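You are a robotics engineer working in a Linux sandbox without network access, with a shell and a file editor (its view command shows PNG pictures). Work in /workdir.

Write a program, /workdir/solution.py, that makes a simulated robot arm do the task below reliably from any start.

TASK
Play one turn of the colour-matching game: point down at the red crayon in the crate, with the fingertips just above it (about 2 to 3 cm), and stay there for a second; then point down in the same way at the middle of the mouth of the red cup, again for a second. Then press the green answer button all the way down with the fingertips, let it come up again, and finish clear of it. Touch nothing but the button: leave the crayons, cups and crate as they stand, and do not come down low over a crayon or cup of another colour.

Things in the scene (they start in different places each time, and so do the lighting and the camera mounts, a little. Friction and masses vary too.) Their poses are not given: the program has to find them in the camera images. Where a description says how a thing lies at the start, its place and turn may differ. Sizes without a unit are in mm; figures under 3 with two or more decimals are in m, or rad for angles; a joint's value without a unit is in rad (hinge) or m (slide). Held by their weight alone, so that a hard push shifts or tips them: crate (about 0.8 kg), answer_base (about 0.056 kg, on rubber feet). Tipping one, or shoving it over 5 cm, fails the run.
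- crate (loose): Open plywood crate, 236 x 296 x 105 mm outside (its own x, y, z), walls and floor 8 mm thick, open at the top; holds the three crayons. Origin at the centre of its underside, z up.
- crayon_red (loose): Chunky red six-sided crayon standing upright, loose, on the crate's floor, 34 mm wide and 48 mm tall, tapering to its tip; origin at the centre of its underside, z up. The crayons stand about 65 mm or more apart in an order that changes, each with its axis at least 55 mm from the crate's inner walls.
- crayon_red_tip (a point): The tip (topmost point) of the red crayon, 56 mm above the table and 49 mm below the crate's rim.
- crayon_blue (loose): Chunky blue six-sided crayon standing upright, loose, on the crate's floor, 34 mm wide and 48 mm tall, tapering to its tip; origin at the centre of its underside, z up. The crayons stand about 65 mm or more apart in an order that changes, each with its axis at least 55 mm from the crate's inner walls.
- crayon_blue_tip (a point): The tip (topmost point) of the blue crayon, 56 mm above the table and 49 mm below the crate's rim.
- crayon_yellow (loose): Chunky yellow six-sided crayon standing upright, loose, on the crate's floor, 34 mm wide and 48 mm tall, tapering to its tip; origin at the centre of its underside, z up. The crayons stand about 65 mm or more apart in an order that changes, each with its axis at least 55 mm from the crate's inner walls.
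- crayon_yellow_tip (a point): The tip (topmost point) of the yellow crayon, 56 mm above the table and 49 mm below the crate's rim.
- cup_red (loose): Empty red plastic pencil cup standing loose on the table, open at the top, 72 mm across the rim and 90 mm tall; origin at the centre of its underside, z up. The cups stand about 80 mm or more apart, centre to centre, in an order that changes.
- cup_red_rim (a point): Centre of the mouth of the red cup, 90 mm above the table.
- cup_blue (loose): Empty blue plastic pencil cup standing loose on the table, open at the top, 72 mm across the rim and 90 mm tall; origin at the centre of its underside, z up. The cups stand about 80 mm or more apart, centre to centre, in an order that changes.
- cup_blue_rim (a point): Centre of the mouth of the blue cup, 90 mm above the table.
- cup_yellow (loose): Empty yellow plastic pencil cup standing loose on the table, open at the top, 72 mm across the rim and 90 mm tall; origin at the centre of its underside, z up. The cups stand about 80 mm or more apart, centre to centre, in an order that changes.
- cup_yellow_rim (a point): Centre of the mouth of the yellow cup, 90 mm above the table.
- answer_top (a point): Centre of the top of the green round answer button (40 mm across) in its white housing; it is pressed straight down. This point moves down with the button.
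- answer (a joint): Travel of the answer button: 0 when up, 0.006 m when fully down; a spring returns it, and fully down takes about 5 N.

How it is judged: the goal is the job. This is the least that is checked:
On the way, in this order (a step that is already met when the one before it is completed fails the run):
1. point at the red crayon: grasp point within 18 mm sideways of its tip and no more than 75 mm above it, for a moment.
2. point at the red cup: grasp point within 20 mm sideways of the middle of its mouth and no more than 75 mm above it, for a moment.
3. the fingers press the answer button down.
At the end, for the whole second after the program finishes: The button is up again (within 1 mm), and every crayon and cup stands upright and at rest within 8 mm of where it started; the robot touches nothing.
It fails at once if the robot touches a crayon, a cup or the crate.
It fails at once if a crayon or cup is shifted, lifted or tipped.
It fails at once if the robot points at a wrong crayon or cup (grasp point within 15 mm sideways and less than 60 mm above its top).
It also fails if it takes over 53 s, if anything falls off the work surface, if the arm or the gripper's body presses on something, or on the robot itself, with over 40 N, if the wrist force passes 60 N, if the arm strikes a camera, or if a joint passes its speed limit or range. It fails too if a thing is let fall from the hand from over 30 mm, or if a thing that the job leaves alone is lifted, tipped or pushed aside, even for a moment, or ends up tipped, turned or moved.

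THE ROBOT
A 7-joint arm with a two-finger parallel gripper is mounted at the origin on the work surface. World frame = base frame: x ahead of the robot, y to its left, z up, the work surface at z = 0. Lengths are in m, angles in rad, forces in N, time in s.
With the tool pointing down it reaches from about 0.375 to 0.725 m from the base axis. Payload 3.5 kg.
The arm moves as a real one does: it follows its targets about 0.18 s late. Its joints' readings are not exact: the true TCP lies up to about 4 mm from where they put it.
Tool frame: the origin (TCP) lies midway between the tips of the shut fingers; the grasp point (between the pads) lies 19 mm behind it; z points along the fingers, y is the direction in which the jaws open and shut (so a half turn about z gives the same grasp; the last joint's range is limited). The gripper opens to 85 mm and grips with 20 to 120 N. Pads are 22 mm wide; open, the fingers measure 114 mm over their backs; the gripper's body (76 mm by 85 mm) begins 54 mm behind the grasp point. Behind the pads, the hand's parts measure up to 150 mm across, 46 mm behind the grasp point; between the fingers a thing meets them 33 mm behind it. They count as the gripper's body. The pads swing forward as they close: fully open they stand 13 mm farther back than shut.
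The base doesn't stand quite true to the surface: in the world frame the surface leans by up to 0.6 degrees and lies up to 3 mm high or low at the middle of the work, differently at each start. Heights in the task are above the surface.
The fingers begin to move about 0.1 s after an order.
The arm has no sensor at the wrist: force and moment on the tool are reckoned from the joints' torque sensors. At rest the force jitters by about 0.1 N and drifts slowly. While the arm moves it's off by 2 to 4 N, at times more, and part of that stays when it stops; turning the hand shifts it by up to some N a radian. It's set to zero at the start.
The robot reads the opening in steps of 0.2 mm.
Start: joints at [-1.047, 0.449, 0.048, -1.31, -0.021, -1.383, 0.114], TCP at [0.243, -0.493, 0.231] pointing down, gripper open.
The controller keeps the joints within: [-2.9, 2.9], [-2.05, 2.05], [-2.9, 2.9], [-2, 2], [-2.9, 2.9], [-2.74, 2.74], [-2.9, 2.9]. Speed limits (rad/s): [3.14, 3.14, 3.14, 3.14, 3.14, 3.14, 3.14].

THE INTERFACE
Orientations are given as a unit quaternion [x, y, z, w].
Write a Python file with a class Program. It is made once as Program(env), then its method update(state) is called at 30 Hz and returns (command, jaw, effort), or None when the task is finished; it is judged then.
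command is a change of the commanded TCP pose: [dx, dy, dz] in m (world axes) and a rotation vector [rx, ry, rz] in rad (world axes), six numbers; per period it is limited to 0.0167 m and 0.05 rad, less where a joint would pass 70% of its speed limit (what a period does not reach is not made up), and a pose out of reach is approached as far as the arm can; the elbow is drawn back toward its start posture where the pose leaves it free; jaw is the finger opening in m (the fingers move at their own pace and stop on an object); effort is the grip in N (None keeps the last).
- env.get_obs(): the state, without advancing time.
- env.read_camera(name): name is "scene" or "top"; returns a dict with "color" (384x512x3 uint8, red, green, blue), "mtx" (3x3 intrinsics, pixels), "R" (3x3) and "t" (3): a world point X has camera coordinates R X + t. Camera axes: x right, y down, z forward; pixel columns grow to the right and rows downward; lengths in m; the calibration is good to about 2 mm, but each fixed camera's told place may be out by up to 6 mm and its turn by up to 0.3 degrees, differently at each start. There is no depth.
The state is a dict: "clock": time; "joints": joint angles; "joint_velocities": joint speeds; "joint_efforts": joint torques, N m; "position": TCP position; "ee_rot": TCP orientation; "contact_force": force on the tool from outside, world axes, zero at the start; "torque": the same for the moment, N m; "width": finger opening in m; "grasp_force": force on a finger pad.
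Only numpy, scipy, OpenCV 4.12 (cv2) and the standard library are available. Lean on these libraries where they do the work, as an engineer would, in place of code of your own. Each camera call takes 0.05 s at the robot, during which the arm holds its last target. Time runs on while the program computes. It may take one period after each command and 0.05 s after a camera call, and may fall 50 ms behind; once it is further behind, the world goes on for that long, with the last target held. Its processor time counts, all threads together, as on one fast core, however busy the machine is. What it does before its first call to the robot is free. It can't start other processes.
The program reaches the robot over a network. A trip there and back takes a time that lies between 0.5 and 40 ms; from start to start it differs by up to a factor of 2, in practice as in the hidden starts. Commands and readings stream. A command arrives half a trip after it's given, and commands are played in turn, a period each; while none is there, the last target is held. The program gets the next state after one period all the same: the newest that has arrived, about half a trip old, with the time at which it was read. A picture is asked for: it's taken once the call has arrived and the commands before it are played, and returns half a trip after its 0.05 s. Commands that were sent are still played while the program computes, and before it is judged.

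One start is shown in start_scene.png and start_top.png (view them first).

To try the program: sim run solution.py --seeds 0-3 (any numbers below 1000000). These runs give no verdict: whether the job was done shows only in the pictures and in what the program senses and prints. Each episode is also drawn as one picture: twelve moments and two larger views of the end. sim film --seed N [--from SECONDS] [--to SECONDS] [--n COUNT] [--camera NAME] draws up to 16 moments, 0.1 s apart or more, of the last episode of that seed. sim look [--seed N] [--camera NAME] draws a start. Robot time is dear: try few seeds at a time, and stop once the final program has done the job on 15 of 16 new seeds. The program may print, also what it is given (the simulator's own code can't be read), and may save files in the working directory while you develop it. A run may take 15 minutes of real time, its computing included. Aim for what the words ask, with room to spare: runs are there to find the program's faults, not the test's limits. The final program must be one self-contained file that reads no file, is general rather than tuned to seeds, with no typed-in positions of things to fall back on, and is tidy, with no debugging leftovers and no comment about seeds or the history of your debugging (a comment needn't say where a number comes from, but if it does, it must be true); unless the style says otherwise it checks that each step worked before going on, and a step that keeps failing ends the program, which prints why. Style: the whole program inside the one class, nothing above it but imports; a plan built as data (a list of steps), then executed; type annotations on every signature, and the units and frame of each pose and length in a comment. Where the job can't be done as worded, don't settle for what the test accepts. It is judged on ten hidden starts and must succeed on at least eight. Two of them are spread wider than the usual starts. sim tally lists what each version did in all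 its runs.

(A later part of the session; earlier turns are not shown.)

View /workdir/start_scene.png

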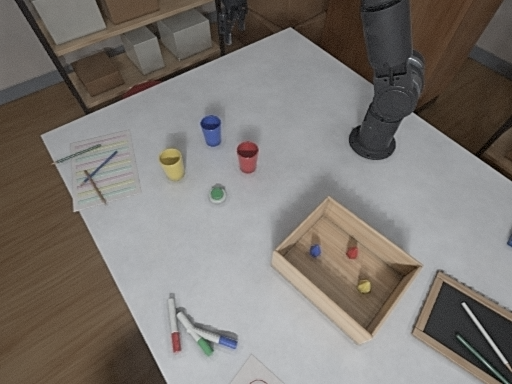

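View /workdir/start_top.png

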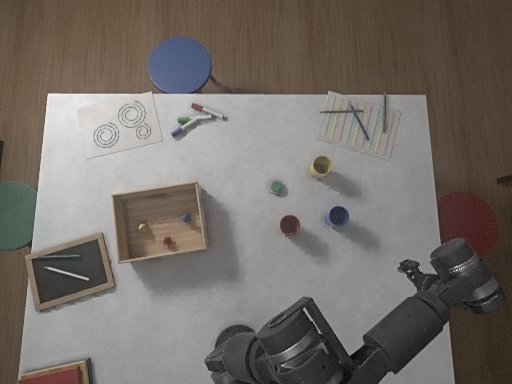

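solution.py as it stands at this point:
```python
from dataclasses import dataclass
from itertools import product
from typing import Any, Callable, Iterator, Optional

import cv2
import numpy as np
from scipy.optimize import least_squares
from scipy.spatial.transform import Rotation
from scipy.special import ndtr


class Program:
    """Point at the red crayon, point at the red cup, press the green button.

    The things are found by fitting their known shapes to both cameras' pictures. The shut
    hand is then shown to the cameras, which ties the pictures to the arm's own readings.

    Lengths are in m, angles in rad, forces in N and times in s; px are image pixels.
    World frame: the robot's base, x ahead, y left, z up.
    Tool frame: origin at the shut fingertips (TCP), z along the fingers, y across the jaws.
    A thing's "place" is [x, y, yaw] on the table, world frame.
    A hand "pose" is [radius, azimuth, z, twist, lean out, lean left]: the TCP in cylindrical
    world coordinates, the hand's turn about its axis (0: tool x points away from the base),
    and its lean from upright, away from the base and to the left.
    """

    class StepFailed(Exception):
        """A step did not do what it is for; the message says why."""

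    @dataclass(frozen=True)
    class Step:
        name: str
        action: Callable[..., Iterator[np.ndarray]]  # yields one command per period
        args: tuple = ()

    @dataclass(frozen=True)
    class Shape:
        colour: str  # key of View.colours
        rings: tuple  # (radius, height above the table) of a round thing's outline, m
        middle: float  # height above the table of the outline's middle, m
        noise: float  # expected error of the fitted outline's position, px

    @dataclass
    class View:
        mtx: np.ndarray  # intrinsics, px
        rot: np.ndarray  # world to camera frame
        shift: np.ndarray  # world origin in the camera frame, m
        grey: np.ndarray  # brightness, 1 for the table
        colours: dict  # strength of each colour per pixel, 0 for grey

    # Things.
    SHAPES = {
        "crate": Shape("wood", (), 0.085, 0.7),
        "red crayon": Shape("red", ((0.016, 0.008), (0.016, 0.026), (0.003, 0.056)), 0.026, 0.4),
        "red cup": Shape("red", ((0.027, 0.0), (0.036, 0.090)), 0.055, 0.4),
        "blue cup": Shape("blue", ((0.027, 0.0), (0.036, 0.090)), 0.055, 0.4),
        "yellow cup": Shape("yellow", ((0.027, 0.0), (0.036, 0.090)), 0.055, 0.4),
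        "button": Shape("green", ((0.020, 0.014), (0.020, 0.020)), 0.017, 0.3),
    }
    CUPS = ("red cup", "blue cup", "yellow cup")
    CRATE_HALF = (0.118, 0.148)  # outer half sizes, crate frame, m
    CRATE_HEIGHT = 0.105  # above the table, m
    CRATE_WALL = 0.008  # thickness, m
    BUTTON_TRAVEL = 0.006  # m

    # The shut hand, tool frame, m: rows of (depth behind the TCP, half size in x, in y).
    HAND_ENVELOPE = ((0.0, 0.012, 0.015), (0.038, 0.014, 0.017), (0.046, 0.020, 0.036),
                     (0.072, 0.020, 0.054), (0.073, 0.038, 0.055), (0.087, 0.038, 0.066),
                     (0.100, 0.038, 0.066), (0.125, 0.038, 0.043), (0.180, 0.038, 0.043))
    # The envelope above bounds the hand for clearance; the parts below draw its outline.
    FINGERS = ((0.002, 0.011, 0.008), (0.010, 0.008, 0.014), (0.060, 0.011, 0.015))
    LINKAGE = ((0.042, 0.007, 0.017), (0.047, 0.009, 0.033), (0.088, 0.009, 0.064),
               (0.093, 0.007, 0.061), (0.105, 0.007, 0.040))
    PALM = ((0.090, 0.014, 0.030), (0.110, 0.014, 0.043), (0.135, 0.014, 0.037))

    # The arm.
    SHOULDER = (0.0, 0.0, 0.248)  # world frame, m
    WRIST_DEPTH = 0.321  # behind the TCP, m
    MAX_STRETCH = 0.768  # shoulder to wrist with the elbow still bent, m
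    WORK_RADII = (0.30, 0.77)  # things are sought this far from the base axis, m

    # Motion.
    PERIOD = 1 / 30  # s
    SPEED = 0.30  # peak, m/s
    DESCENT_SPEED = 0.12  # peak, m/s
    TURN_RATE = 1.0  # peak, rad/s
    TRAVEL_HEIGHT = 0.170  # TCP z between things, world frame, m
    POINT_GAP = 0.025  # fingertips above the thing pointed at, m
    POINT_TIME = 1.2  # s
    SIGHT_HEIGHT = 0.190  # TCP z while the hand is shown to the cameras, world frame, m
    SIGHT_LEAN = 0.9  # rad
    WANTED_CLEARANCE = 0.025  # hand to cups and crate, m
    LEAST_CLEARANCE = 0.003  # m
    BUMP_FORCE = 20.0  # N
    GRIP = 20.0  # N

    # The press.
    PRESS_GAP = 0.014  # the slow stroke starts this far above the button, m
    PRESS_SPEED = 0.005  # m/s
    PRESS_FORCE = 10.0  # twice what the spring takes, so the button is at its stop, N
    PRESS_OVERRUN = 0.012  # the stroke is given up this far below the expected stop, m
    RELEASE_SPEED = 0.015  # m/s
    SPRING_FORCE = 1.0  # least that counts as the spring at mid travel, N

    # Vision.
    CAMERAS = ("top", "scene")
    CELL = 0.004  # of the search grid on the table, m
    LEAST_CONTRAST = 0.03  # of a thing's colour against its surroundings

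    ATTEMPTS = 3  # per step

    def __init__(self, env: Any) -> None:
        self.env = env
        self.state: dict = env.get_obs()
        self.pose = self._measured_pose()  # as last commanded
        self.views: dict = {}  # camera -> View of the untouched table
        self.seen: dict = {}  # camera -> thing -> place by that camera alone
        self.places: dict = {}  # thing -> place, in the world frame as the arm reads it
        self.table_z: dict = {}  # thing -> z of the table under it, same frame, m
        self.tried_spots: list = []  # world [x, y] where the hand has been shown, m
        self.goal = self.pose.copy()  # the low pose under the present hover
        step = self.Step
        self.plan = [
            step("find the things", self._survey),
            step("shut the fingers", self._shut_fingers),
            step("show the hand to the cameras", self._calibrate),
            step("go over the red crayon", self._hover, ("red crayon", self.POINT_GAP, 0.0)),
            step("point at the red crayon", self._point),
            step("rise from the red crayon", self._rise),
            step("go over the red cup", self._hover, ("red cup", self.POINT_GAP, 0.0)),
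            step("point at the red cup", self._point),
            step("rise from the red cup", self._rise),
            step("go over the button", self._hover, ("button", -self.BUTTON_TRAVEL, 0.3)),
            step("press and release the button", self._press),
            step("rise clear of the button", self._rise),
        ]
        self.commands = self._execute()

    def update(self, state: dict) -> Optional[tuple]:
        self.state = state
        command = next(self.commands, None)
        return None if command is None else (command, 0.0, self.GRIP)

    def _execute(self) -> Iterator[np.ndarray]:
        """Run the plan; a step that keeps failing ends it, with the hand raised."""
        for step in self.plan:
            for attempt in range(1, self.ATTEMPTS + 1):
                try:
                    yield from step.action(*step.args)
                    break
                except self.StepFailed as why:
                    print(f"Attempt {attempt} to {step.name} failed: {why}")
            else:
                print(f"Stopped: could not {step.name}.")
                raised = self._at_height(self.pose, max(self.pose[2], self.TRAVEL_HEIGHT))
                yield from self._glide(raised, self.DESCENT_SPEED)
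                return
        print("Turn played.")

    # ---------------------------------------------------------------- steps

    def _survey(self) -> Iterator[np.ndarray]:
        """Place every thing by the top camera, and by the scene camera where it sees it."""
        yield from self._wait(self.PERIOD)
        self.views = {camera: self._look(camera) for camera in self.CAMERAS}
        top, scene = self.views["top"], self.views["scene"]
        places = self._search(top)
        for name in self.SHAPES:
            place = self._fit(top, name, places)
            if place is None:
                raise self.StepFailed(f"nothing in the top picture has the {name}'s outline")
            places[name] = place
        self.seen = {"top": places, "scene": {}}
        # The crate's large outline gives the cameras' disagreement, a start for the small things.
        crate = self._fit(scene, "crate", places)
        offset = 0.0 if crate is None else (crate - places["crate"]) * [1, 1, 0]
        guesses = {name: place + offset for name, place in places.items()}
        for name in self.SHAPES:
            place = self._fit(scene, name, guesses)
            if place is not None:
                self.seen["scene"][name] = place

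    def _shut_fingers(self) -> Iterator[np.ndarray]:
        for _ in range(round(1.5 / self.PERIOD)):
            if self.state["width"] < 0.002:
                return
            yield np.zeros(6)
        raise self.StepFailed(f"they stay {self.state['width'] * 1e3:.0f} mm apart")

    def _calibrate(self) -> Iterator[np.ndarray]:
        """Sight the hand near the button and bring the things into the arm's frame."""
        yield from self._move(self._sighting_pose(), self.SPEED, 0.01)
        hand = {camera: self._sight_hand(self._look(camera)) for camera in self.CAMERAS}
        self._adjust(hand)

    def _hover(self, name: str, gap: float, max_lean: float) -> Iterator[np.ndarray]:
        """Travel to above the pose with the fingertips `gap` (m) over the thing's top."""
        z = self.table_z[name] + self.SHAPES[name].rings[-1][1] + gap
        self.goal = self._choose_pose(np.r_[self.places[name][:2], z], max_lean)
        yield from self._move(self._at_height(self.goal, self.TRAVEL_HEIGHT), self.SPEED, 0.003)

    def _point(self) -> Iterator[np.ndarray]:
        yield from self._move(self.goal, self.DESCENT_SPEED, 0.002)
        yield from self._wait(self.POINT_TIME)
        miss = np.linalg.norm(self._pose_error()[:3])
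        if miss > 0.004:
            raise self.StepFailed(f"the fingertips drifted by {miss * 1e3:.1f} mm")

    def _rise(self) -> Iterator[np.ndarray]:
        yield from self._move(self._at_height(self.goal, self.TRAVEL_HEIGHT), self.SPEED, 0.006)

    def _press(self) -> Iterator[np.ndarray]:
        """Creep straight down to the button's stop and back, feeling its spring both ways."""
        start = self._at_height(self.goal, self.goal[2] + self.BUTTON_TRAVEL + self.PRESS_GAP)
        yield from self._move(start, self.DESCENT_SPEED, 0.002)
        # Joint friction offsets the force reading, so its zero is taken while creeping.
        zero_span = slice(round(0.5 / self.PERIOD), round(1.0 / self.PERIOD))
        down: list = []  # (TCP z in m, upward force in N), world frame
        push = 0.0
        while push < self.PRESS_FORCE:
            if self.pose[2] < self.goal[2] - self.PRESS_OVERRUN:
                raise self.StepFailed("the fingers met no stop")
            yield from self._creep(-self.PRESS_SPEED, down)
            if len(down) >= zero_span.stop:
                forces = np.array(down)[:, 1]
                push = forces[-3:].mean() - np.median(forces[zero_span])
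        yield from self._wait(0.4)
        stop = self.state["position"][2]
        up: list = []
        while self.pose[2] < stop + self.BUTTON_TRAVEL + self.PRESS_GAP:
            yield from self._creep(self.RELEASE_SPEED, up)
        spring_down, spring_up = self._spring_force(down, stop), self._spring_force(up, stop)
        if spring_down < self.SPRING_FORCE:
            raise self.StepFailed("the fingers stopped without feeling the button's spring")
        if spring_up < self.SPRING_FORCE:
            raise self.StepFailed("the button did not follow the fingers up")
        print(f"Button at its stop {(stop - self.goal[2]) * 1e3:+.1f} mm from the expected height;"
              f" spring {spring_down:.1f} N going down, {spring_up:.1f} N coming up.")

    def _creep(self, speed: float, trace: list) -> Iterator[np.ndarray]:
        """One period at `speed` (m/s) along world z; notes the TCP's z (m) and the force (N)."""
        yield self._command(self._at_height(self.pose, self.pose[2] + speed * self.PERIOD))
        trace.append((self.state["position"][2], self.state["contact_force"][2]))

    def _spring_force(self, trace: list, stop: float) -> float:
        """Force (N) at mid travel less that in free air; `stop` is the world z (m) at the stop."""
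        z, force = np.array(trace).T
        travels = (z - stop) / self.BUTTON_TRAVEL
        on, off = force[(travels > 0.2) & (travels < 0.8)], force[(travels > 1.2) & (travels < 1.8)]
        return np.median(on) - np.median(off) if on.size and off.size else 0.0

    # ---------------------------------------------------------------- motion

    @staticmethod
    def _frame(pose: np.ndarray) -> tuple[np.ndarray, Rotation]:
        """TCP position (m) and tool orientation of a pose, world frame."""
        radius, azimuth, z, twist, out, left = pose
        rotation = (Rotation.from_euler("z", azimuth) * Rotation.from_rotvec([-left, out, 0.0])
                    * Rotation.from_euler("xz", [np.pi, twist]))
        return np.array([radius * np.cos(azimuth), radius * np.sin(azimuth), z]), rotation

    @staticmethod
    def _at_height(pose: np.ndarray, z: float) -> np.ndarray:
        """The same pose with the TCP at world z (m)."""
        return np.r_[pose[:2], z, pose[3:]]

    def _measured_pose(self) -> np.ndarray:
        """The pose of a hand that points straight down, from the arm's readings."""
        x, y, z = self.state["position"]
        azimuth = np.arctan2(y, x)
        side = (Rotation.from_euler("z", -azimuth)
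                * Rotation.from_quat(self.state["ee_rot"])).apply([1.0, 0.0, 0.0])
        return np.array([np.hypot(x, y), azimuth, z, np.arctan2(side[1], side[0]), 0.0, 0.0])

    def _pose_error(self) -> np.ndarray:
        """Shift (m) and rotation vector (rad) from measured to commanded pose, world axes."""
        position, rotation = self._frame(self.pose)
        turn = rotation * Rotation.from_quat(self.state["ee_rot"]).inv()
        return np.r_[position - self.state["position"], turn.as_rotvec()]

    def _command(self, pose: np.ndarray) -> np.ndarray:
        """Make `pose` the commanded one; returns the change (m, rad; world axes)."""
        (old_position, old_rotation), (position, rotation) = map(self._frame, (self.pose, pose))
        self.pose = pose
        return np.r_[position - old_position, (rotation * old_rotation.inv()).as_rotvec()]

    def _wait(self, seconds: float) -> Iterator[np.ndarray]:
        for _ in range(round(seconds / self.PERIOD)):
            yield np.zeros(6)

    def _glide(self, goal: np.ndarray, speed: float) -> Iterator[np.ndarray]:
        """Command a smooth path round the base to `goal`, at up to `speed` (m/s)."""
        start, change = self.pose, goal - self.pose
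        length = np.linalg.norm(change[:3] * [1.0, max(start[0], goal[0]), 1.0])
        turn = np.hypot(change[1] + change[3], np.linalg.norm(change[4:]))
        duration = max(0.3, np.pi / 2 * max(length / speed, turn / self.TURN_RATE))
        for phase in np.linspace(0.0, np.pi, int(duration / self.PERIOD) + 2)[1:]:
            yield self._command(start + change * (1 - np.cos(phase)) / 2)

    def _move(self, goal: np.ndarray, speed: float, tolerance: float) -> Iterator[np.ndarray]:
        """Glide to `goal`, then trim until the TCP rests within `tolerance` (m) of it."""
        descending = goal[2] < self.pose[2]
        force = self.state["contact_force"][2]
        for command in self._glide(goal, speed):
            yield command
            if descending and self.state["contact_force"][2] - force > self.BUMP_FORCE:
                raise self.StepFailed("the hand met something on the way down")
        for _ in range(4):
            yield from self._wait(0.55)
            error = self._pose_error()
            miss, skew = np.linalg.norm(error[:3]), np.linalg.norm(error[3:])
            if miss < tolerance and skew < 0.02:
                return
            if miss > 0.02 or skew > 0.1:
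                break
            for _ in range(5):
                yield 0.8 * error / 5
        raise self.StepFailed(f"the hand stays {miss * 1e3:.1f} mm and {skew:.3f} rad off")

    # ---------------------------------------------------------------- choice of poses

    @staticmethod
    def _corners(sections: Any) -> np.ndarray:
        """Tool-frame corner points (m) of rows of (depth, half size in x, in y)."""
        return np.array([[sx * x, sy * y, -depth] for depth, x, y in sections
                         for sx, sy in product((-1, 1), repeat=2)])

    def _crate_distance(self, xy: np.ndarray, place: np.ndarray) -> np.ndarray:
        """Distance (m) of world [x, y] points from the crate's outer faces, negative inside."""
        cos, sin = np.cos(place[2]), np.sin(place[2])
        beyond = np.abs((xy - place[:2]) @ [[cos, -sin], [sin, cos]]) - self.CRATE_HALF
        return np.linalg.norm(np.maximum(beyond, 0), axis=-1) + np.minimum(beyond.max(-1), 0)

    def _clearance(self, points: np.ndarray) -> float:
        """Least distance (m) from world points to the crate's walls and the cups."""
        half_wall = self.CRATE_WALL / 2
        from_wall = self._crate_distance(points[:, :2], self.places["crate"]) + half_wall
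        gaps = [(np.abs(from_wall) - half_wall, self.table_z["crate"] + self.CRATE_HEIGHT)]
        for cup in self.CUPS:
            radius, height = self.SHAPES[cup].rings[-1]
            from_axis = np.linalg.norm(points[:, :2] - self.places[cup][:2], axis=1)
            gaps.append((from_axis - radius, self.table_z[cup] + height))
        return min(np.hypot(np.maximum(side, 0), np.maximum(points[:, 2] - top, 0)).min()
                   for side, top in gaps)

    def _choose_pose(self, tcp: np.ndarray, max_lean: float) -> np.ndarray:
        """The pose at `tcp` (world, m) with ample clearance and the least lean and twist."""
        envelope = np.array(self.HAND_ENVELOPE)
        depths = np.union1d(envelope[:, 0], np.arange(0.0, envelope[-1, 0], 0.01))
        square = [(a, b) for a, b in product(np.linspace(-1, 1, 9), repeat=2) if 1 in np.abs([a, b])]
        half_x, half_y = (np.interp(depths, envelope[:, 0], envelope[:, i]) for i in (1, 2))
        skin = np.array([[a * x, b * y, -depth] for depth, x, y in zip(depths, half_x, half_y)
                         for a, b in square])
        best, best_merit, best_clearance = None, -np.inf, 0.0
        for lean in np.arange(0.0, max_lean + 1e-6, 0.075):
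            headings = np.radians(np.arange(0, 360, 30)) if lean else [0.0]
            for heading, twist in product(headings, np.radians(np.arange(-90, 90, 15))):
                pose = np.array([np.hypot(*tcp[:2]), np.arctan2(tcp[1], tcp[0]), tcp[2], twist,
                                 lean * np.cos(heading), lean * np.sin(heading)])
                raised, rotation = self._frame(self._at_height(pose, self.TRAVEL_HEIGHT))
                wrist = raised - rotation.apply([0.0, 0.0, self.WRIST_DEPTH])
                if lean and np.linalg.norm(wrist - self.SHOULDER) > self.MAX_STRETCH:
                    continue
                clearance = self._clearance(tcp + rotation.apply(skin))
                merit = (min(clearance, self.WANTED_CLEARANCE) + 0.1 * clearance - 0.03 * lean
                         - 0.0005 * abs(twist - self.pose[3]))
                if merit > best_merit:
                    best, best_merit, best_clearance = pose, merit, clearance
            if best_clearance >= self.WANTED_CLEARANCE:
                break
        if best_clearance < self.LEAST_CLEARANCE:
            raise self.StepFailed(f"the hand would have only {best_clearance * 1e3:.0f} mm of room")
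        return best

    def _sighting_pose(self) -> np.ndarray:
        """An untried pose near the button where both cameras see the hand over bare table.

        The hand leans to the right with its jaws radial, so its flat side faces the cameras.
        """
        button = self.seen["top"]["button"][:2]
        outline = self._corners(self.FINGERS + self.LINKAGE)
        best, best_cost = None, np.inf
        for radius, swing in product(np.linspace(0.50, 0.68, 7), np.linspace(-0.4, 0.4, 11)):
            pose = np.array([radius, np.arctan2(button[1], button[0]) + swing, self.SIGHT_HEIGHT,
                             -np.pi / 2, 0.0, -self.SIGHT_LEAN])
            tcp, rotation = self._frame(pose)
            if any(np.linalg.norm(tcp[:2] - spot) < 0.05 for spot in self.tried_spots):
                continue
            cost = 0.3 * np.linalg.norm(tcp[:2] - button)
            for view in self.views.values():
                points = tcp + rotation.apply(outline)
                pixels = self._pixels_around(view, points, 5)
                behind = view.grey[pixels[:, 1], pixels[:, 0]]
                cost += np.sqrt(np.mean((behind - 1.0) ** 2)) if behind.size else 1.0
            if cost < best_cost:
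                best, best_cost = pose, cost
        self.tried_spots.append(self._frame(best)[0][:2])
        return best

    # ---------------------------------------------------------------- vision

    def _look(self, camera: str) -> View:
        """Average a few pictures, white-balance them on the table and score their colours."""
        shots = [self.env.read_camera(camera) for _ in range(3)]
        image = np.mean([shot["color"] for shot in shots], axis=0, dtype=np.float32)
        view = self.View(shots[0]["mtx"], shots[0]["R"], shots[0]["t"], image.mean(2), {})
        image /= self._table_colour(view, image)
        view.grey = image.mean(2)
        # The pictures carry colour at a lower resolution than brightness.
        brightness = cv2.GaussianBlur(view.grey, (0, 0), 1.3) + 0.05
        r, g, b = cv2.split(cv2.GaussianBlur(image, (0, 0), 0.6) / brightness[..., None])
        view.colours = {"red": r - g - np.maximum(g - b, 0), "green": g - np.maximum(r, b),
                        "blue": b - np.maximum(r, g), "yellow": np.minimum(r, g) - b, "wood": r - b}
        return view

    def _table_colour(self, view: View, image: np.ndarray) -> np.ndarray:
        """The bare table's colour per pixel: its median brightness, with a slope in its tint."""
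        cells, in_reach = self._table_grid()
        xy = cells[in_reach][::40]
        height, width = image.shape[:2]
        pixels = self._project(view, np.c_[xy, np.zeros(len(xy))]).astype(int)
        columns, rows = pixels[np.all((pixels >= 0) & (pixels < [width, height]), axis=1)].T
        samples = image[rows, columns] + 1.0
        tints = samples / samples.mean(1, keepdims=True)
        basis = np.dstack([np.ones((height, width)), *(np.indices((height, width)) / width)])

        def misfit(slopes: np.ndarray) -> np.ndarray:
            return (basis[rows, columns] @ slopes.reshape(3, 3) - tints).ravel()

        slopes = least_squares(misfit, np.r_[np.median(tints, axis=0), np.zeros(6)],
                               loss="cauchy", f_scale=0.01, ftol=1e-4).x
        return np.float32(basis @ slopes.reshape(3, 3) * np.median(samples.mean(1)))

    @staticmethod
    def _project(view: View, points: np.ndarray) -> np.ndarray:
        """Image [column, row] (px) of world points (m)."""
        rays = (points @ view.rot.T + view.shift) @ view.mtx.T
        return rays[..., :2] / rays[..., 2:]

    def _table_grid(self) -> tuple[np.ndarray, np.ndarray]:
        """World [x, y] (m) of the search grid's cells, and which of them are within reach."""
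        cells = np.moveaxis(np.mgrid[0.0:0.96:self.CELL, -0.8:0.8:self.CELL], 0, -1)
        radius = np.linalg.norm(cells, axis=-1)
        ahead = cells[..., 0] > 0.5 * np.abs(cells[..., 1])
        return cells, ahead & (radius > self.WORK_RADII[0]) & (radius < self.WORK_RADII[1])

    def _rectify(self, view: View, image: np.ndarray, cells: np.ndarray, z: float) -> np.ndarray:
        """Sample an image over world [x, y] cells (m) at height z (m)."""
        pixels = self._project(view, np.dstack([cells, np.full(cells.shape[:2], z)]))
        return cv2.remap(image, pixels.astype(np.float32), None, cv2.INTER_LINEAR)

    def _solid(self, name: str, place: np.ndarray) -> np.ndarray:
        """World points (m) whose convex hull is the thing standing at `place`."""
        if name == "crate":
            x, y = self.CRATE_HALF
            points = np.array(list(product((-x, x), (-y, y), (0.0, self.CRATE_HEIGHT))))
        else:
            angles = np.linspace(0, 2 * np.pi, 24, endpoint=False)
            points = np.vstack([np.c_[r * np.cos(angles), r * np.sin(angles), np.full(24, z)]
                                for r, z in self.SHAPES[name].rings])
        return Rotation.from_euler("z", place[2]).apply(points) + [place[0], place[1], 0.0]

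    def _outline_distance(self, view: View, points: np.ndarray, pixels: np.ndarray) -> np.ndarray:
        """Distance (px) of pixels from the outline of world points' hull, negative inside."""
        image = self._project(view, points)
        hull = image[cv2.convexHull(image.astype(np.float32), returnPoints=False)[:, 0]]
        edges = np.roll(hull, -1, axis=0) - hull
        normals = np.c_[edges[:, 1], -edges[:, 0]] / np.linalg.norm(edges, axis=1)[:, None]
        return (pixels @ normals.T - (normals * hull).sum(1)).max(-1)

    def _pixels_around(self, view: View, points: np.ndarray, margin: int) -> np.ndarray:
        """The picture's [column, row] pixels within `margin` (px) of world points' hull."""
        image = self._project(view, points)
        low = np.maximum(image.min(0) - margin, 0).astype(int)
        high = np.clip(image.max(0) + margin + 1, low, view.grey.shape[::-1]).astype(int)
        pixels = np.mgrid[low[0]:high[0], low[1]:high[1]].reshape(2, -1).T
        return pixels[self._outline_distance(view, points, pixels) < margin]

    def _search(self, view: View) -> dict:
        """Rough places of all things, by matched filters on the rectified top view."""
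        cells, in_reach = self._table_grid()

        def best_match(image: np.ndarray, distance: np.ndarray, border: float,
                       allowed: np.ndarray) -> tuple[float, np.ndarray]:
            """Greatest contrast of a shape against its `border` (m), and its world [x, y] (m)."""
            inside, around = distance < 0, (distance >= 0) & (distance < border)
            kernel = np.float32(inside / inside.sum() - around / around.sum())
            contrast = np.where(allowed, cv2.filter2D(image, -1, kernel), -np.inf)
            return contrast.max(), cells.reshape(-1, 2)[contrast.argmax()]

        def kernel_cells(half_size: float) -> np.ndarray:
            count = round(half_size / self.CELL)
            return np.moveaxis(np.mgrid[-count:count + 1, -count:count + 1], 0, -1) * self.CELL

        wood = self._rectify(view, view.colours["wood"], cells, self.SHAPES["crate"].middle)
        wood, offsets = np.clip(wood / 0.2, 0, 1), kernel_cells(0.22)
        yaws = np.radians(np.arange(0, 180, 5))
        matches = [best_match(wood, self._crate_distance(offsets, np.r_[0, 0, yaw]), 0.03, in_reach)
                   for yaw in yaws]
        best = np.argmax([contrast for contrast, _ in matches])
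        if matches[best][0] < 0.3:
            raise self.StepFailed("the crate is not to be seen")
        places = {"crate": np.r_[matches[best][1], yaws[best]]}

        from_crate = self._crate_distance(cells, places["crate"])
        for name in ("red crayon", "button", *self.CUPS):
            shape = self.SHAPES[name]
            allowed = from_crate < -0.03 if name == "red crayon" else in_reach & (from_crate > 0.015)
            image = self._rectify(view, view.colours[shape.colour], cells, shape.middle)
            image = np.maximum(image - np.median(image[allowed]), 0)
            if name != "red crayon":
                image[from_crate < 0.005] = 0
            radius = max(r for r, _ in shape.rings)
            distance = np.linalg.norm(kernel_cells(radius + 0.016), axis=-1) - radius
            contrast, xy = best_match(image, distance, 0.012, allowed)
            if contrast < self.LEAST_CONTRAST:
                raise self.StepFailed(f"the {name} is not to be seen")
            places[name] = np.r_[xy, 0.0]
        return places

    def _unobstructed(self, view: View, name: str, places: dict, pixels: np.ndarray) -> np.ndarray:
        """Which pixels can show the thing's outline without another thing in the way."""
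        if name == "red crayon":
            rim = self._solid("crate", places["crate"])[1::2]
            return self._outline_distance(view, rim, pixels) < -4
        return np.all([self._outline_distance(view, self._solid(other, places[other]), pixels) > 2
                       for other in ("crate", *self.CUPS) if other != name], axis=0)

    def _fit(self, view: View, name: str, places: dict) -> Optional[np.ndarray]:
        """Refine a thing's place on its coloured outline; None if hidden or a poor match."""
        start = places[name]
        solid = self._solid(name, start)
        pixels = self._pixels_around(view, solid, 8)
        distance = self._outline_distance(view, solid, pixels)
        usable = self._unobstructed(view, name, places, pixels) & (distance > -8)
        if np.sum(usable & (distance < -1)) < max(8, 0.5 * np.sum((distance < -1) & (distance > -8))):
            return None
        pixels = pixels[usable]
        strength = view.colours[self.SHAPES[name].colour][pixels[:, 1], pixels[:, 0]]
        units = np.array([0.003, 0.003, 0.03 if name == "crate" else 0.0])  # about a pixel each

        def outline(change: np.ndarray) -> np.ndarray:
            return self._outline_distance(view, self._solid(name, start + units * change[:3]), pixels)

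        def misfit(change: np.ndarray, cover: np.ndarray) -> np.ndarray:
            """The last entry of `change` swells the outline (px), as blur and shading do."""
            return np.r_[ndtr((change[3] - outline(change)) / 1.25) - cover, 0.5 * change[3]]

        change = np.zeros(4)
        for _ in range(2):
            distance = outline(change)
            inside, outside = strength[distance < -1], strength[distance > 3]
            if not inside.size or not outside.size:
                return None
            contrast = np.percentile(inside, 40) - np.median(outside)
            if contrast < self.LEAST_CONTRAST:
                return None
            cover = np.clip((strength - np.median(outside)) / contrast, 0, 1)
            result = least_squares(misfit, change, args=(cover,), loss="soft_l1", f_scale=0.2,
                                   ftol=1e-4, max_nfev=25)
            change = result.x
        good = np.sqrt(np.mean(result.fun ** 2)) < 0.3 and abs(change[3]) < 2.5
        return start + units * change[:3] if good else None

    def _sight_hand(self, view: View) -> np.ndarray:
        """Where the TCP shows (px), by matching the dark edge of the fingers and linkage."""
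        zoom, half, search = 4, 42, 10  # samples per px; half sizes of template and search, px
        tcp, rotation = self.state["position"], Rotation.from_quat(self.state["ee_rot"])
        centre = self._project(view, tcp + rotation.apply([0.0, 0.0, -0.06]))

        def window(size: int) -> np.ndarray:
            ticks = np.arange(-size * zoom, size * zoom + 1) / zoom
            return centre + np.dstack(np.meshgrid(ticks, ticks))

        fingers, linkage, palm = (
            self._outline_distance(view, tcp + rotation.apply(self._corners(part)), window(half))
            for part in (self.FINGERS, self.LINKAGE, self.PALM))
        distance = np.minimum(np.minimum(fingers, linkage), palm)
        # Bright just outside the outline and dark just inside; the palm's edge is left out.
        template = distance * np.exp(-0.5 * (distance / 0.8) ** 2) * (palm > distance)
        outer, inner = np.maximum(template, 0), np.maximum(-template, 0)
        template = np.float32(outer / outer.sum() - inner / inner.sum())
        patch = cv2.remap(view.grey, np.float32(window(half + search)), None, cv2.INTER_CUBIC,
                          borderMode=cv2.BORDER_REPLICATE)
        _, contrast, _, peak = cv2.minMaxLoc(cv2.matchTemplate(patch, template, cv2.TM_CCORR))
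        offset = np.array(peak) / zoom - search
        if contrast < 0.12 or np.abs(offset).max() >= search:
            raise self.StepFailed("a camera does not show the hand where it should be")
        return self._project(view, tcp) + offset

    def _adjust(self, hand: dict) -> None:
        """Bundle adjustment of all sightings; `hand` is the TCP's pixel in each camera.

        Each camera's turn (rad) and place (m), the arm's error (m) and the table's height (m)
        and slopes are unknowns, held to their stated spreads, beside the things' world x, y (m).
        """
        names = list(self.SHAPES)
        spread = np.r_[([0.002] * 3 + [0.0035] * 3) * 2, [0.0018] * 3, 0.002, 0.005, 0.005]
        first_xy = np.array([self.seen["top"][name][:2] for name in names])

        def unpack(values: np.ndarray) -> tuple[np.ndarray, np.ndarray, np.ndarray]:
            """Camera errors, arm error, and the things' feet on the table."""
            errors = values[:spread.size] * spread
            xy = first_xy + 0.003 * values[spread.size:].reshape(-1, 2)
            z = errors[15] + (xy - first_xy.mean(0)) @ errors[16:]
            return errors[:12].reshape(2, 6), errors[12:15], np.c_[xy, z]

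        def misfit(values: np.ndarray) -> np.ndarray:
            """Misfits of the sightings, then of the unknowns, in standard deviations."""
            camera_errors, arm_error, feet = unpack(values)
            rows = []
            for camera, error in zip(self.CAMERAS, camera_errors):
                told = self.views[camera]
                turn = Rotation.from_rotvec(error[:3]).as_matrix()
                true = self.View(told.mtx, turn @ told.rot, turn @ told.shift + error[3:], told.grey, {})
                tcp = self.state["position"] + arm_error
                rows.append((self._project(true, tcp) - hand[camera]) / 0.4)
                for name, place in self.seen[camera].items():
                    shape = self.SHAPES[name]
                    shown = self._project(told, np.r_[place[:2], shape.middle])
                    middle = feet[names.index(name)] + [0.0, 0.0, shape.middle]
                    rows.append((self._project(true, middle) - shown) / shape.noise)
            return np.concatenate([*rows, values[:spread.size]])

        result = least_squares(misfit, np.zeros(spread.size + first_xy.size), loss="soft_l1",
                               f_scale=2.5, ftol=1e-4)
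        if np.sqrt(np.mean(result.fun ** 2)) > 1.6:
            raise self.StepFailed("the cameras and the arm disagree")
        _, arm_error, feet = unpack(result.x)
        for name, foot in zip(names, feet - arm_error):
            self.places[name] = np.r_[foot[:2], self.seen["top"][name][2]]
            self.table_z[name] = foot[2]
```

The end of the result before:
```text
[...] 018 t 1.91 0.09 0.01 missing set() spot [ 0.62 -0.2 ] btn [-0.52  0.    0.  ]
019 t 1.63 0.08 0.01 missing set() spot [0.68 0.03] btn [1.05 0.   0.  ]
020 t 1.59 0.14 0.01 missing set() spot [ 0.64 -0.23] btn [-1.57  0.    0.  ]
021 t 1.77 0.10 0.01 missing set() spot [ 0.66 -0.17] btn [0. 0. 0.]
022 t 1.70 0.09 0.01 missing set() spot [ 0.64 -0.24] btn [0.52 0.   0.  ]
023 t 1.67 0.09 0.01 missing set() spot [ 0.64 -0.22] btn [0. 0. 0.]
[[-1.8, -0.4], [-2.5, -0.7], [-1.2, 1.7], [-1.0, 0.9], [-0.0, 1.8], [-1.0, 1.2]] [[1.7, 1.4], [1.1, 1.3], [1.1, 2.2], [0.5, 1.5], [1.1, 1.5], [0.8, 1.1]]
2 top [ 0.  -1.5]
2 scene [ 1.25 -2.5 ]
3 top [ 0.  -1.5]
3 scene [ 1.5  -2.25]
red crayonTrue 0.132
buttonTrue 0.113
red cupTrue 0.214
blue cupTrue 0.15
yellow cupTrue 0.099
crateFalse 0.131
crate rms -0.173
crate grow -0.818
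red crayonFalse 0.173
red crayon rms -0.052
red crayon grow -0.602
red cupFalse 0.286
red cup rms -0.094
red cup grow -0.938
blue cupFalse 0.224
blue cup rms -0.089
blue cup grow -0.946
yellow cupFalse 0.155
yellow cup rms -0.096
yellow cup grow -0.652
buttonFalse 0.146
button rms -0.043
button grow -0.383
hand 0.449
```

```bash
cd /workdir; sim run solution.py --seeds 100-103
```

```text
seed 100: ran (31.59 s, 0.97 s of it while the program computed)
  peaks (forces smoothed over 0.04 s; joint_speed as a share of its limit): {'wrist_N': 15.23, 'joint_speed': 0.31}
  printed:
    Button at its stop +1.7 mm from the expected height; spring 3.2 N going down, 3.8 N coming up.
    Turn played.
seed 101: ran (34.36 s, 1.14 s of it while the program computed)
  peaks (forces smoothed over 0.04 s; joint_speed as a share of its limit): {'wrist_N': 17.06, 'joint_speed': 0.25}
  printed:
    Button at its stop +0.9 mm from the expected height; spring 3.2 N going down, 4.0 N coming up.
    Turn played.
seed 102: ran (34.76 s, 1.08 s of it while the program computed)
  peaks (forces smoothed over 0.04 s; joint_speed as a share of its limit): {'wrist_N': 17.16, 'joint_speed': 0.21}
  printed:
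    Button at its stop +0.8 mm from the expected height; spring 3.2 N going down, 3.6 N coming up.
    Turn played.
seed 103: ran (34.38 s, 1.19 s of it while the program computed)
  peaks (forces smoothed over 0.04 s; joint_speed as a share of its limit): {'wrist_N': 14.78, 'joint_speed': 0.28}
  printed:
    Button at its stop -0.2 mm from the expected height; spring 3.7 N going down, 2.9 N coming up.
    Turn played.
seed 100 drawn, picture: /workdir/pics/film_32_100.png
seed 101 drawn, picture: /workdir/pics/film_32_101.png
seed 102 drawn, picture: /workdir/pics/film_32_102.png
seed 103 drawn, picture: /workdir/pics/film_32_103.png
4 run
```

View /workdir/pics/film_32_100.png

```bash
cd /workdir; sim film --seed 101 --from 10 --to 31 --n 16 --camera scene
```

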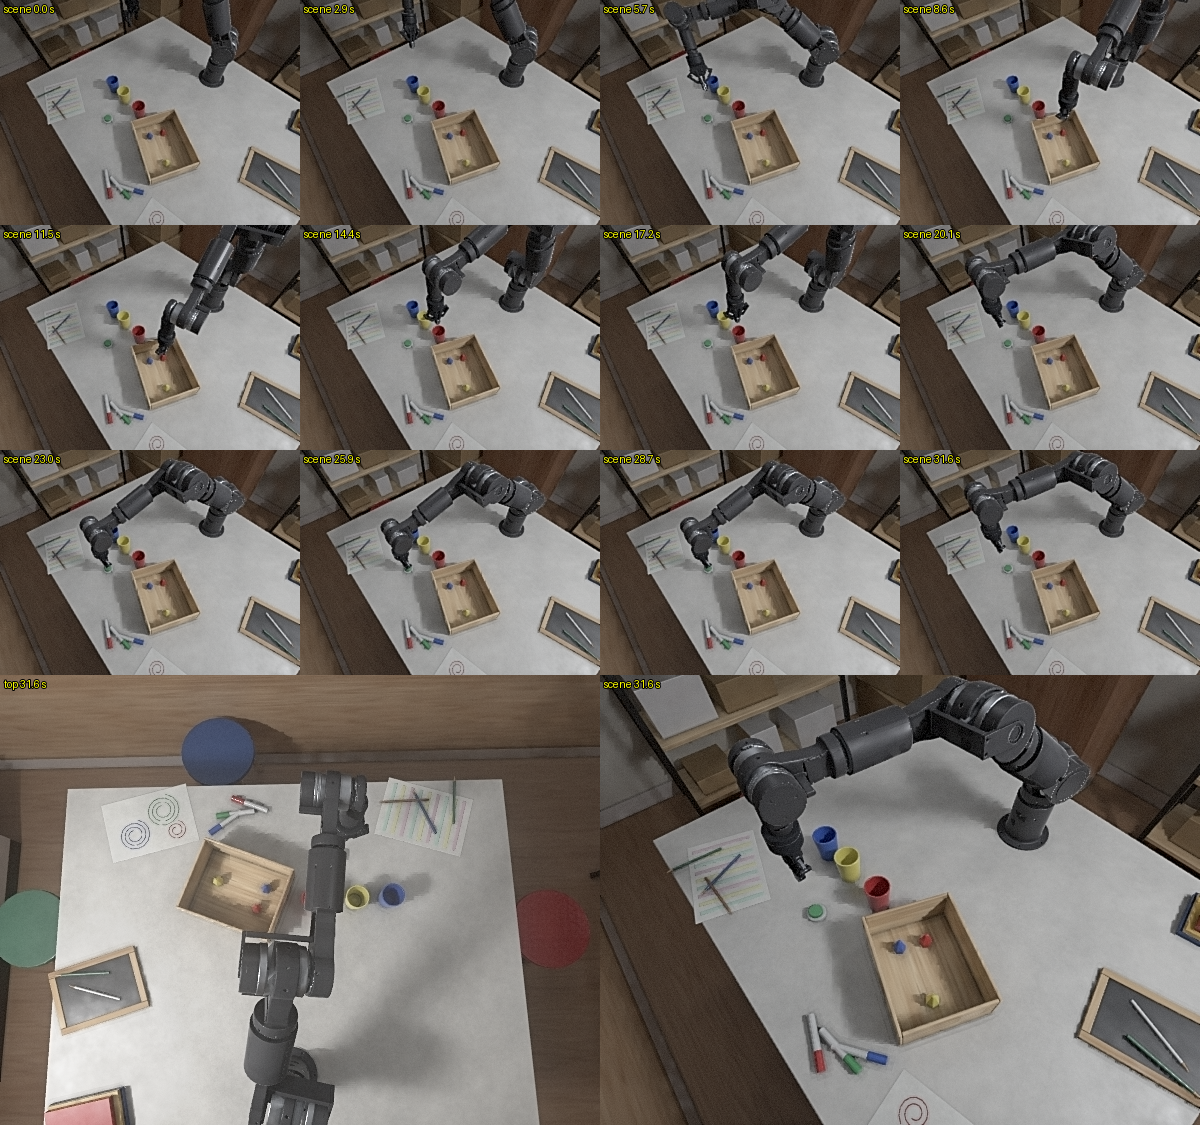

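```text
picture: /workdir/pics/part_0_101.png
```

```bash
cd /workdir; python3 - <<'E'
s=open('solution.py').read()
def r(a,b):
    global s
    assert a in s,a
    s=s.replace(a,b)
r("held to their stated spreads","held to their likely spreads")
r('''        for _ in range(round(1.5 / self.PERIOD)):
            if self.state["width"] < 0.002:
''','''        """Wait for the jaws, which every command orders shut."""
        for _ in range(round(1.5 / self.PERIOD)):
            if self.state["width"] < 0.002:  # m
''')
r('''        yield from self._move(self._sighting_pose(), self.SPEED, 0.01)''','''        yield from self._move(self._sighting_pose(), self.SPEED, self.LOOSE)''')
r("self.SPEED, 0.003)","self.SPEED, self.CLOSE)")
r("self.DESCENT_SPEED, 0.002)","self.DESCENT_SPEED, self.EXACT)")
r("self.SPEED, 0.006)","self.SPEED, self.LOOSE)")
r("if miss > 0.004:","if miss > 2 * self.EXACT:")
r("-self.BUTTON_TRAVEL, 0.3))","-self.BUTTON_TRAVEL, self.MAX_LEAN))")
r("    WANTED_CLEARANCE =","    MAX_LEAN = 0.3  # away from things that stand close to the button, rad\n    EXACT, CLOSE, LOOSE = 0.002, 0.003, 0.008  # tolerances on the TCP's position, m\n    WANTED_CLEARANCE =")
r('''`gap` (m) over the thing's top."""''','''`gap` (m) over the thing's top.

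        The hand may lean by up to `max_lean` (rad) to keep clear of its neighbours.
        """''')
r('''    def _point(self) -> Iterator[np.ndarray]:
''','''    def _point(self) -> Iterator[np.ndarray]:
        """Come straight down to the chosen pose and stay there."""
''')
r("if miss > 0.02 or skew > 0.1:","if miss > 0.02 or skew > 0.1:  # m, rad: too far off for a trim")
r("np.arange(0.0, envelope[-1, 0], 0.01))","np.arange(0.0, envelope[-1, 0], 0.01))  # tool frame, m")
r("        best, best_cost = None, np.inf\n","        best, best_cost = None, np.inf\n        # Candidates: radii (m) within reach, and azimuths (rad) either side of the button's.\n")
r("spot) < 0.05 for spot in self.tried_spots):","spot) < 0.05 for spot in self.tried_spots):  # m")
r("        button = self.seen[\"top\"][\"button\"][:2]\n","        button = self.seen[\"top\"][\"button\"][:2]  # world frame, m\n")
r('''        def kernel_cells(half_size: float) -> np.ndarray:
''','''        def kernel_cells(half_size: float) -> np.ndarray:
            """Offsets (m, world axes) of the cells up to `half_size` (m) from a centre."""
''')
r('''places["crate"])
        for name in ("red crayon"''','''places["crate"])  # m; the crayon is inside
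        for name in ("red crayon"''')
r("# about a pixel each","# m, m, rad: about 1 px")
r("        centre = self._project(view, tcp + rotation.apply([0.0, 0.0, -0.06]))\n","        middle = [0.0, 0.0, -0.06]  # of the matched parts, tool frame, m\n        centre = self._project(view, tcp + rotation.apply(middle))\n")
r("for name in names])\n","for name in names])  # world frame, m\n")
r("        crate = self._fit(scene","        crate = self._fit(scene")
open('solution.py','w').write(s)
import ast
t=ast.parse(s);print([type(n).__name__ for n in t.body],max(map(len,s.splitlines())),len(s.splitlines()))
for n in ast.walk(t):
    if isinstance(n,ast.Lambda) or isinstance(n,ast.FunctionDef) and(n.returns is None or any(a.annotation is None and a.arg!='self' for a in n.args.args)):print('unannotated',n.lineno)
E
sed -n 50,260p solution.py; sim run solution.py --seeds 200-207
```

View /workdir/pics/part_0_101.png

```text
['ImportFrom', 'ImportFrom', 'ImportFrom', 'Import', 'Import', 'ImportFrom', 'ImportFrom', 'ImportFrom', 'ClassDef'] 105 642

    # Things.
    SHAPES = {
        "crate": Shape("wood", (), 0.085, 0.7),
        "red crayon": Shape("red", ((0.016, 0.008), (0.016, 0.026), (0.003, 0.056)), 0.026, 0.4),
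        "red cup": Shape("red", ((0.027, 0.0), (0.036, 0.090)), 0.055, 0.4),
        "blue cup": Shape("blue", ((0.027, 0.0), (0.036, 0.090)), 0.055, 0.4),
        "yellow cup": Shape("yellow", ((0.027, 0.0), (0.036, 0.090)), 0.055, 0.4),
        "button": Shape("green", ((0.020, 0.014), (0.020, 0.020)), 0.017, 0.3),
    }
    CUPS = ("red cup", "blue cup", "yellow cup")
    CRATE_HALF = (0.118, 0.148)  # outer half sizes, crate frame, m
    CRATE_HEIGHT = 0.105  # above the table, m
    CRATE_WALL = 0.008  # thickness, m
    BUTTON_TRAVEL = 0.006  # m

    # The shut hand, tool frame, m: rows of (depth behind the TCP, half size in x, in y).
    HAND_ENVELOPE = ((0.0, 0.012, 0.015), (0.038, 0.014, 0.017), (0.046, 0.020, 0.036),
                     (0.072, 0.020, 0.054), (0.073, 0.038, 0.055), (0.087, 0.038, 0.066),
                     (0.100, 0.038, 0.066), (0.125, 0.038, 0.043), (0.180, 0.038, 0.043))
    # The envelope above bounds the hand for clearance; the parts below draw its outline.
    FINGERS = ((0.002, 0.011, 0.008), (0.010, 0.008, 0.014), (0.060, 0.011, 0.015))
    LINKAGE = ((0.042, 0.007, 0.017), (0.047, 0.009, 0.033), (0.088, 0.009, 0.064),
               (0.093, 0.007, 0.061), (0.105, 0.007, 0.040))
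    PALM = ((0.090, 0.014, 0.030), (0.110, 0.014, 0.043), (0.135, 0.014, 0.037))

    # The arm.
    SHOULDER = (0.0, 0.0, 0.248)  # world frame, m
    WRIST_DEPTH = 0.321  # behind the TCP, m
    MAX_STRETCH = 0.768  # shoulder to wrist with the elbow still bent, m
    WORK_RADII = (0.30, 0.77)  # things are sought this far from the base axis, m

    # Motion.
    PERIOD = 1 / 30  # s
    SPEED = 0.30  # peak, m/s
    DESCENT_SPEED = 0.12  # peak, m/s
    TURN_RATE = 1.0  # peak, rad/s
    TRAVEL_HEIGHT = 0.170  # TCP z between things, world frame, m
    POINT_GAP = 0.025  # fingertips above the thing pointed at, m
    POINT_TIME = 1.2  # s
    SIGHT_HEIGHT = 0.190  # TCP z while the hand is shown to the cameras, world frame, m
    SIGHT_LEAN = 0.9  # rad
    MAX_LEAN = 0.3  # away from things that stand close to the button, rad
    EXACT, CLOSE, LOOSE = 0.002, 0.003, 0.008  # tolerances on the TCP's position, m
    WANTED_CLEARANCE = 0.025  # hand to cups and crate, m
    LEAST_CLEARANCE = 0.003  # m
    BUMP_FORCE = 20.0  # N
    GRIP = 20.0  # N

    # The press.
    PRESS_GAP = 0.014  # the slow stroke starts this far above the button, m
    PRESS_SPEED = 0.005  # m/s
    PRESS_FORCE = 10.0  # twice what the spring takes, so the button is at its stop, N
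    PRESS_OVERRUN = 0.012  # the stroke is given up this far below the expected stop, m
    RELEASE_SPEED = 0.015  # m/s
    SPRING_FORCE = 1.0  # least that counts as the spring at mid travel, N

    # Vision.
    CAMERAS = ("top", "scene")
    CELL = 0.004  # of the search grid on the table, m
    LEAST_CONTRAST = 0.03  # of a thing's colour against its surroundings

    ATTEMPTS = 3  # per step

    def __init__(self, env: Any) -> None:
        self.env = env
        self.state: dict = env.get_obs()
        self.pose = self._measured_pose()  # as last commanded
        self.views: dict = {}  # camera -> View of the untouched table
        self.seen: dict = {}  # camera -> thing -> place by that camera alone
        self.places: dict = {}  # thing -> place, in the world frame as the arm reads it
        self.table_z: dict = {}  # thing -> z of the table under it, same frame, m
        self.tried_spots: list = []  # world [x, y] where the hand has been shown, m
        self.goal = self.pose.copy()  # the low pose under the present hover
        step = self.Step
        self.plan = [
            step("find the things", self._survey),
            step("shut the fingers", self._shut_fingers),
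            step("show the hand to the cameras", self._calibrate),
            step("go over the red crayon", self._hover, ("red crayon", self.POINT_GAP, 0.0)),
            step("point at the red crayon", self._point),
            step("rise from the red crayon", self._rise),
            step("go over the red cup", self._hover, ("red cup", self.POINT_GAP, 0.0)),
            step("point at the red cup", self._point),
            step("rise from the red cup", self._rise),
            step("go over the button", self._hover, ("button", -self.BUTTON_TRAVEL, self.MAX_LEAN)),
            step("press and release the button", self._press),
            step("rise clear of the button", self._rise),
        ]
        self.commands = self._execute()

    def update(self, state: dict) -> Optional[tuple]:
        self.state = state
        command = next(self.commands, None)
        return None if command is None else (command, 0.0, self.GRIP)

    def _execute(self) -> Iterator[np.ndarray]:
        """Run the plan; a step that keeps failing ends it, with the hand raised."""
        for step in self.plan:
            for attempt in range(1, self.ATTEMPTS + 1):
                try:
                    yield from step.action(*step.args)
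                    break
                except self.StepFailed as why:
                    print(f"Attempt {attempt} to {step.name} failed: {why}")
            else:
                print(f"Stopped: could not {step.name}.")
                raised = self._at_height(self.pose, max(self.pose[2], self.TRAVEL_HEIGHT))
                yield from self._glide(raised, self.DESCENT_SPEED)
                return
        print("Turn played.")

    # ---------------------------------------------------------------- steps

    def _survey(self) -> Iterator[np.ndarray]:
        """Place every thing by the top camera, and by the scene camera where it sees it."""
        yield from self._wait(self.PERIOD)
        self.views = {camera: self._look(camera) for camera in self.CAMERAS}
        top, scene = self.views["top"], self.views["scene"]
        places = self._search(top)
        for name in self.SHAPES:
            place = self._fit(top, name, places)
            if place is None:
                raise self.StepFailed(f"nothing in the top picture has the {name}'s outline")
            places[name] = place
        self.seen = {"top": places, "scene": {}}
        # The crate's large outline gives the cameras' disagreement, a start for the small things.
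        crate = self._fit(scene, "crate", places)
        offset = 0.0 if crate is None else (crate - places["crate"]) * [1, 1, 0]
        guesses = {name: place + offset for name, place in places.items()}
        for name in self.SHAPES:
            place = self._fit(scene, name, guesses)
            if place is not None:
                self.seen["scene"][name] = place

    def _shut_fingers(self) -> Iterator[np.ndarray]:
        """Wait for the jaws, which every command orders shut."""
        for _ in range(round(1.5 / self.PERIOD)):
            if self.state["width"] < 0.002:  # m
                return
            yield np.zeros(6)
        raise self.StepFailed(f"they stay {self.state['width'] * 1e3:.0f} mm apart")

    def _calibrate(self) -> Iterator[np.ndarray]:
        """Sight the hand near the button and bring the things into the arm's frame."""
        yield from self._move(self._sighting_pose(), self.SPEED, self.LOOSE)
        hand = {camera: self._sight_hand(self._look(camera)) for camera in self.CAMERAS}
        self._adjust(hand)

    def _hover(self, name: str, gap: float, max_lean: float) -> Iterator[np.ndarray]:
        """Travel to above the pose with the fingertips `gap` (m) over the thing's top.

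        The hand may lean by up to `max_lean` (rad) to keep clear of its neighbours.
        """
        z = self.table_z[name] + self.SHAPES[name].rings[-1][1] + gap
        self.goal = self._choose_pose(np.r_[self.places[name][:2], z], max_lean)
        yield from self._move(self._at_height(self.goal, self.TRAVEL_HEIGHT), self.SPEED, self.CLOSE)

    def _point(self) -> Iterator[np.ndarray]:
        """Come straight down to the chosen pose and stay there."""
        yield from self._move(self.goal, self.DESCENT_SPEED, self.EXACT)
        yield from self._wait(self.POINT_TIME)
        miss = np.linalg.norm(self._pose_error()[:3])
        if miss > 2 * self.EXACT:
            raise self.StepFailed(f"the fingertips drifted by {miss * 1e3:.1f} mm")

    def _rise(self) -> Iterator[np.ndarray]:
        yield from self._move(self._at_height(self.goal, self.TRAVEL_HEIGHT), self.SPEED, self.LOOSE)

    def _press(self) -> Iterator[np.ndarray]:
        """Creep straight down to the button's stop and back, feeling its spring both ways."""
        start = self._at_height(self.goal, self.goal[2] + self.BUTTON_TRAVEL + self.PRESS_GAP)
        yield from self._move(start, self.DESCENT_SPEED, self.EXACT)
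        # Joint friction offsets the force reading, so its zero is taken while creeping.
        zero_span = slice(round(0.5 / self.PERIOD), round(1.0 / self.PERIOD))
        down: list = []  # (TCP z in m, upward force in N), world frame
        push = 0.0
        while push < self.PRESS_FORCE:
            if self.pose[2] < self.goal[2] - self.PRESS_OVERRUN:
                raise self.StepFailed("the fingers met no stop")
            yield from self._creep(-self.PRESS_SPEED, down)
            if len(down) >= zero_span.stop:
                forces = np.array(down)[:, 1]
                push = forces[-3:].mean() - np.median(forces[zero_span])
        yield from self._wait(0.4)
        stop = self.state["position"][2]
        up: list = []
        while self.pose[2] < stop + self.BUTTON_TRAVEL + self.PRESS_GAP:
            yield from self._creep(self.RELEASE_SPEED, up)
        spring_down, spring_up = self._spring_force(down, stop), self._spring_force(up, stop)
        if spring_down < self.SPRING_FORCE:
            raise self.StepFailed("the fingers stopped without feeling the button's spring")
        if spring_up < self.SPRING_FORCE:
            raise self.StepFailed("the button did not follow the fingers up")
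        print(f"Button at its stop {(stop - self.goal[2]) * 1e3:+.1f} mm from the expected height;"
              f" spring {spring_down:.1f} N going down, {spring_up:.1f} N coming up.")

    def _creep(self, speed: float, trace: list) -> Iterator[np.ndarray]:
        """One period at `speed` (m/s) along world z; notes the TCP's z (m) and the force (N)."""
        yield self._command(self._at_height(self.pose, self.pose[2] + speed * self.PERIOD))
        trace.append((self.state["position"][2], self.state["contact_force"][2]))

    def _spring_force(self, trace: list, stop: float) -> float:
        """Force (N) at mid travel less that in free air; `stop` is the world z (m) at the stop."""
        z, force = np.array(trace).T
        travels = (z - stop) / self.BUTTON_TRAVEL
        on, off = force[(travels > 0.2) & (travels < 0.8)], force[(travels > 1.2) & (travels < 1.8)]
        return np.median(on) - np.median(off) if on.size and off.size else 0.0

    # ---------------------------------------------------------------- motion

seed 200: ran (32.15 s, 0.98 s of it while the program computed)
  peaks (forces smoothed over 0.04 s; joint_speed as a share of its limit): {'wrist_N': 14.85, 'joint_speed': 0.26}
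  printed:
    Button at its stop +3.8 mm from the expected height; spring 2.9 N going down, 2.6 N coming up.
    Turn played.
seed 201: ran (30.46 s, 0.98 s of it while the program computed)
  peaks (forces smoothed over 0.04 s; joint_speed as a share of its limit): {'wrist_N': 16.88, 'joint_speed': 0.28}
  printed:
    Button at its stop +0.2 mm from the expected height; spring 2.8 N going down, 3.6 N coming up.
    Turn played.
seed 202: ran (35.35 s, 1.17 s of it while the program computed)
  peaks (forces smoothed over 0.04 s; joint_speed as a share of its limit): {'wrist_N': 16.23, 'joint_speed': 0.2}
  printed:
    Button at its stop -0.6 mm from the expected height; spring 3.2 N going down, 3.2 N coming up.
    Turn played.
seed 203: ran (33.63 s, 1.09 s of it while the program computed)
  peaks (forces smoothed over 0.04 s; joint_speed as a share of its limit): {'wrist_N': 16.6, 'joint_speed': 0.29}
  printed:
    Button at its stop +2.8 mm from the expected height; spring 3.3 N going down, 3.7 N coming up.
    Turn played.
seed 204: ran (31.49 s, 1.13 s of it while the program computed)
  peaks (forces smoothed over 0.04 s; joint_speed as a share of its limit): {'wrist_N': 14.85, 'joint_speed': 0.34}
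  printed:
    Button at its stop +2.2 mm from the expected height; spring 3.4 N going down, 2.9 N coming up.
    Turn played.
seed 205: ran (31.58 s, 1.24 s of it while the program computed)
  peaks (forces smoothed over 0.04 s; joint_speed as a share of its limit): {'wrist_N': 14.52, 'joint_speed': 0.28}
  printed:
    Button at its stop +1.0 mm from the expected height; spring 3.4 N going down, 3.3 N coming up.
    Turn played.
seed 206: ran (35.87 s, 1.37 s of it while the program computed)
  peaks (forces smoothed over 0.04 s; joint_speed as a share of its limit): {'wrist_N': 15.83, 'joint_speed': 0.28}
  printed:
    Button at its stop +1.4 mm from the expected height; spring 3.8 N going down, 3.6 N coming up.
    Turn played.
seed 207: ran (35.3 s, 1.16 s of it while the program computed)
  peaks (forces smoothed over 0.04 s; joint_speed as a share of its limit): {'wrist_N': 17.33, 'joint_speed': 0.21}
  printed:
    Button at its stop +3.1 mm from the expected height; spring 3.2 N going down, 3.9 N coming up.
    Turn played.
seed 200 drawn, picture: /workdir/pics/film_40_200.png
seed 201 drawn, picture: /workdir/pics/film_40_201.png
seed 202 drawn, picture: /workdir/pics/film_40_202.png
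seed 203 drawn, picture: /workdir/pics/film_40_203.png
seed 204 drawn, picture: /workdir/pics/film_40_204.png
seed 205 drawn, picture: /workdir/pics/film_40_205.png
seed 206 drawn, picture: /workdir/pics/film_40_206.png
seed 207 drawn, picture: /workdir/pics/film_40_207.png
8 run
```

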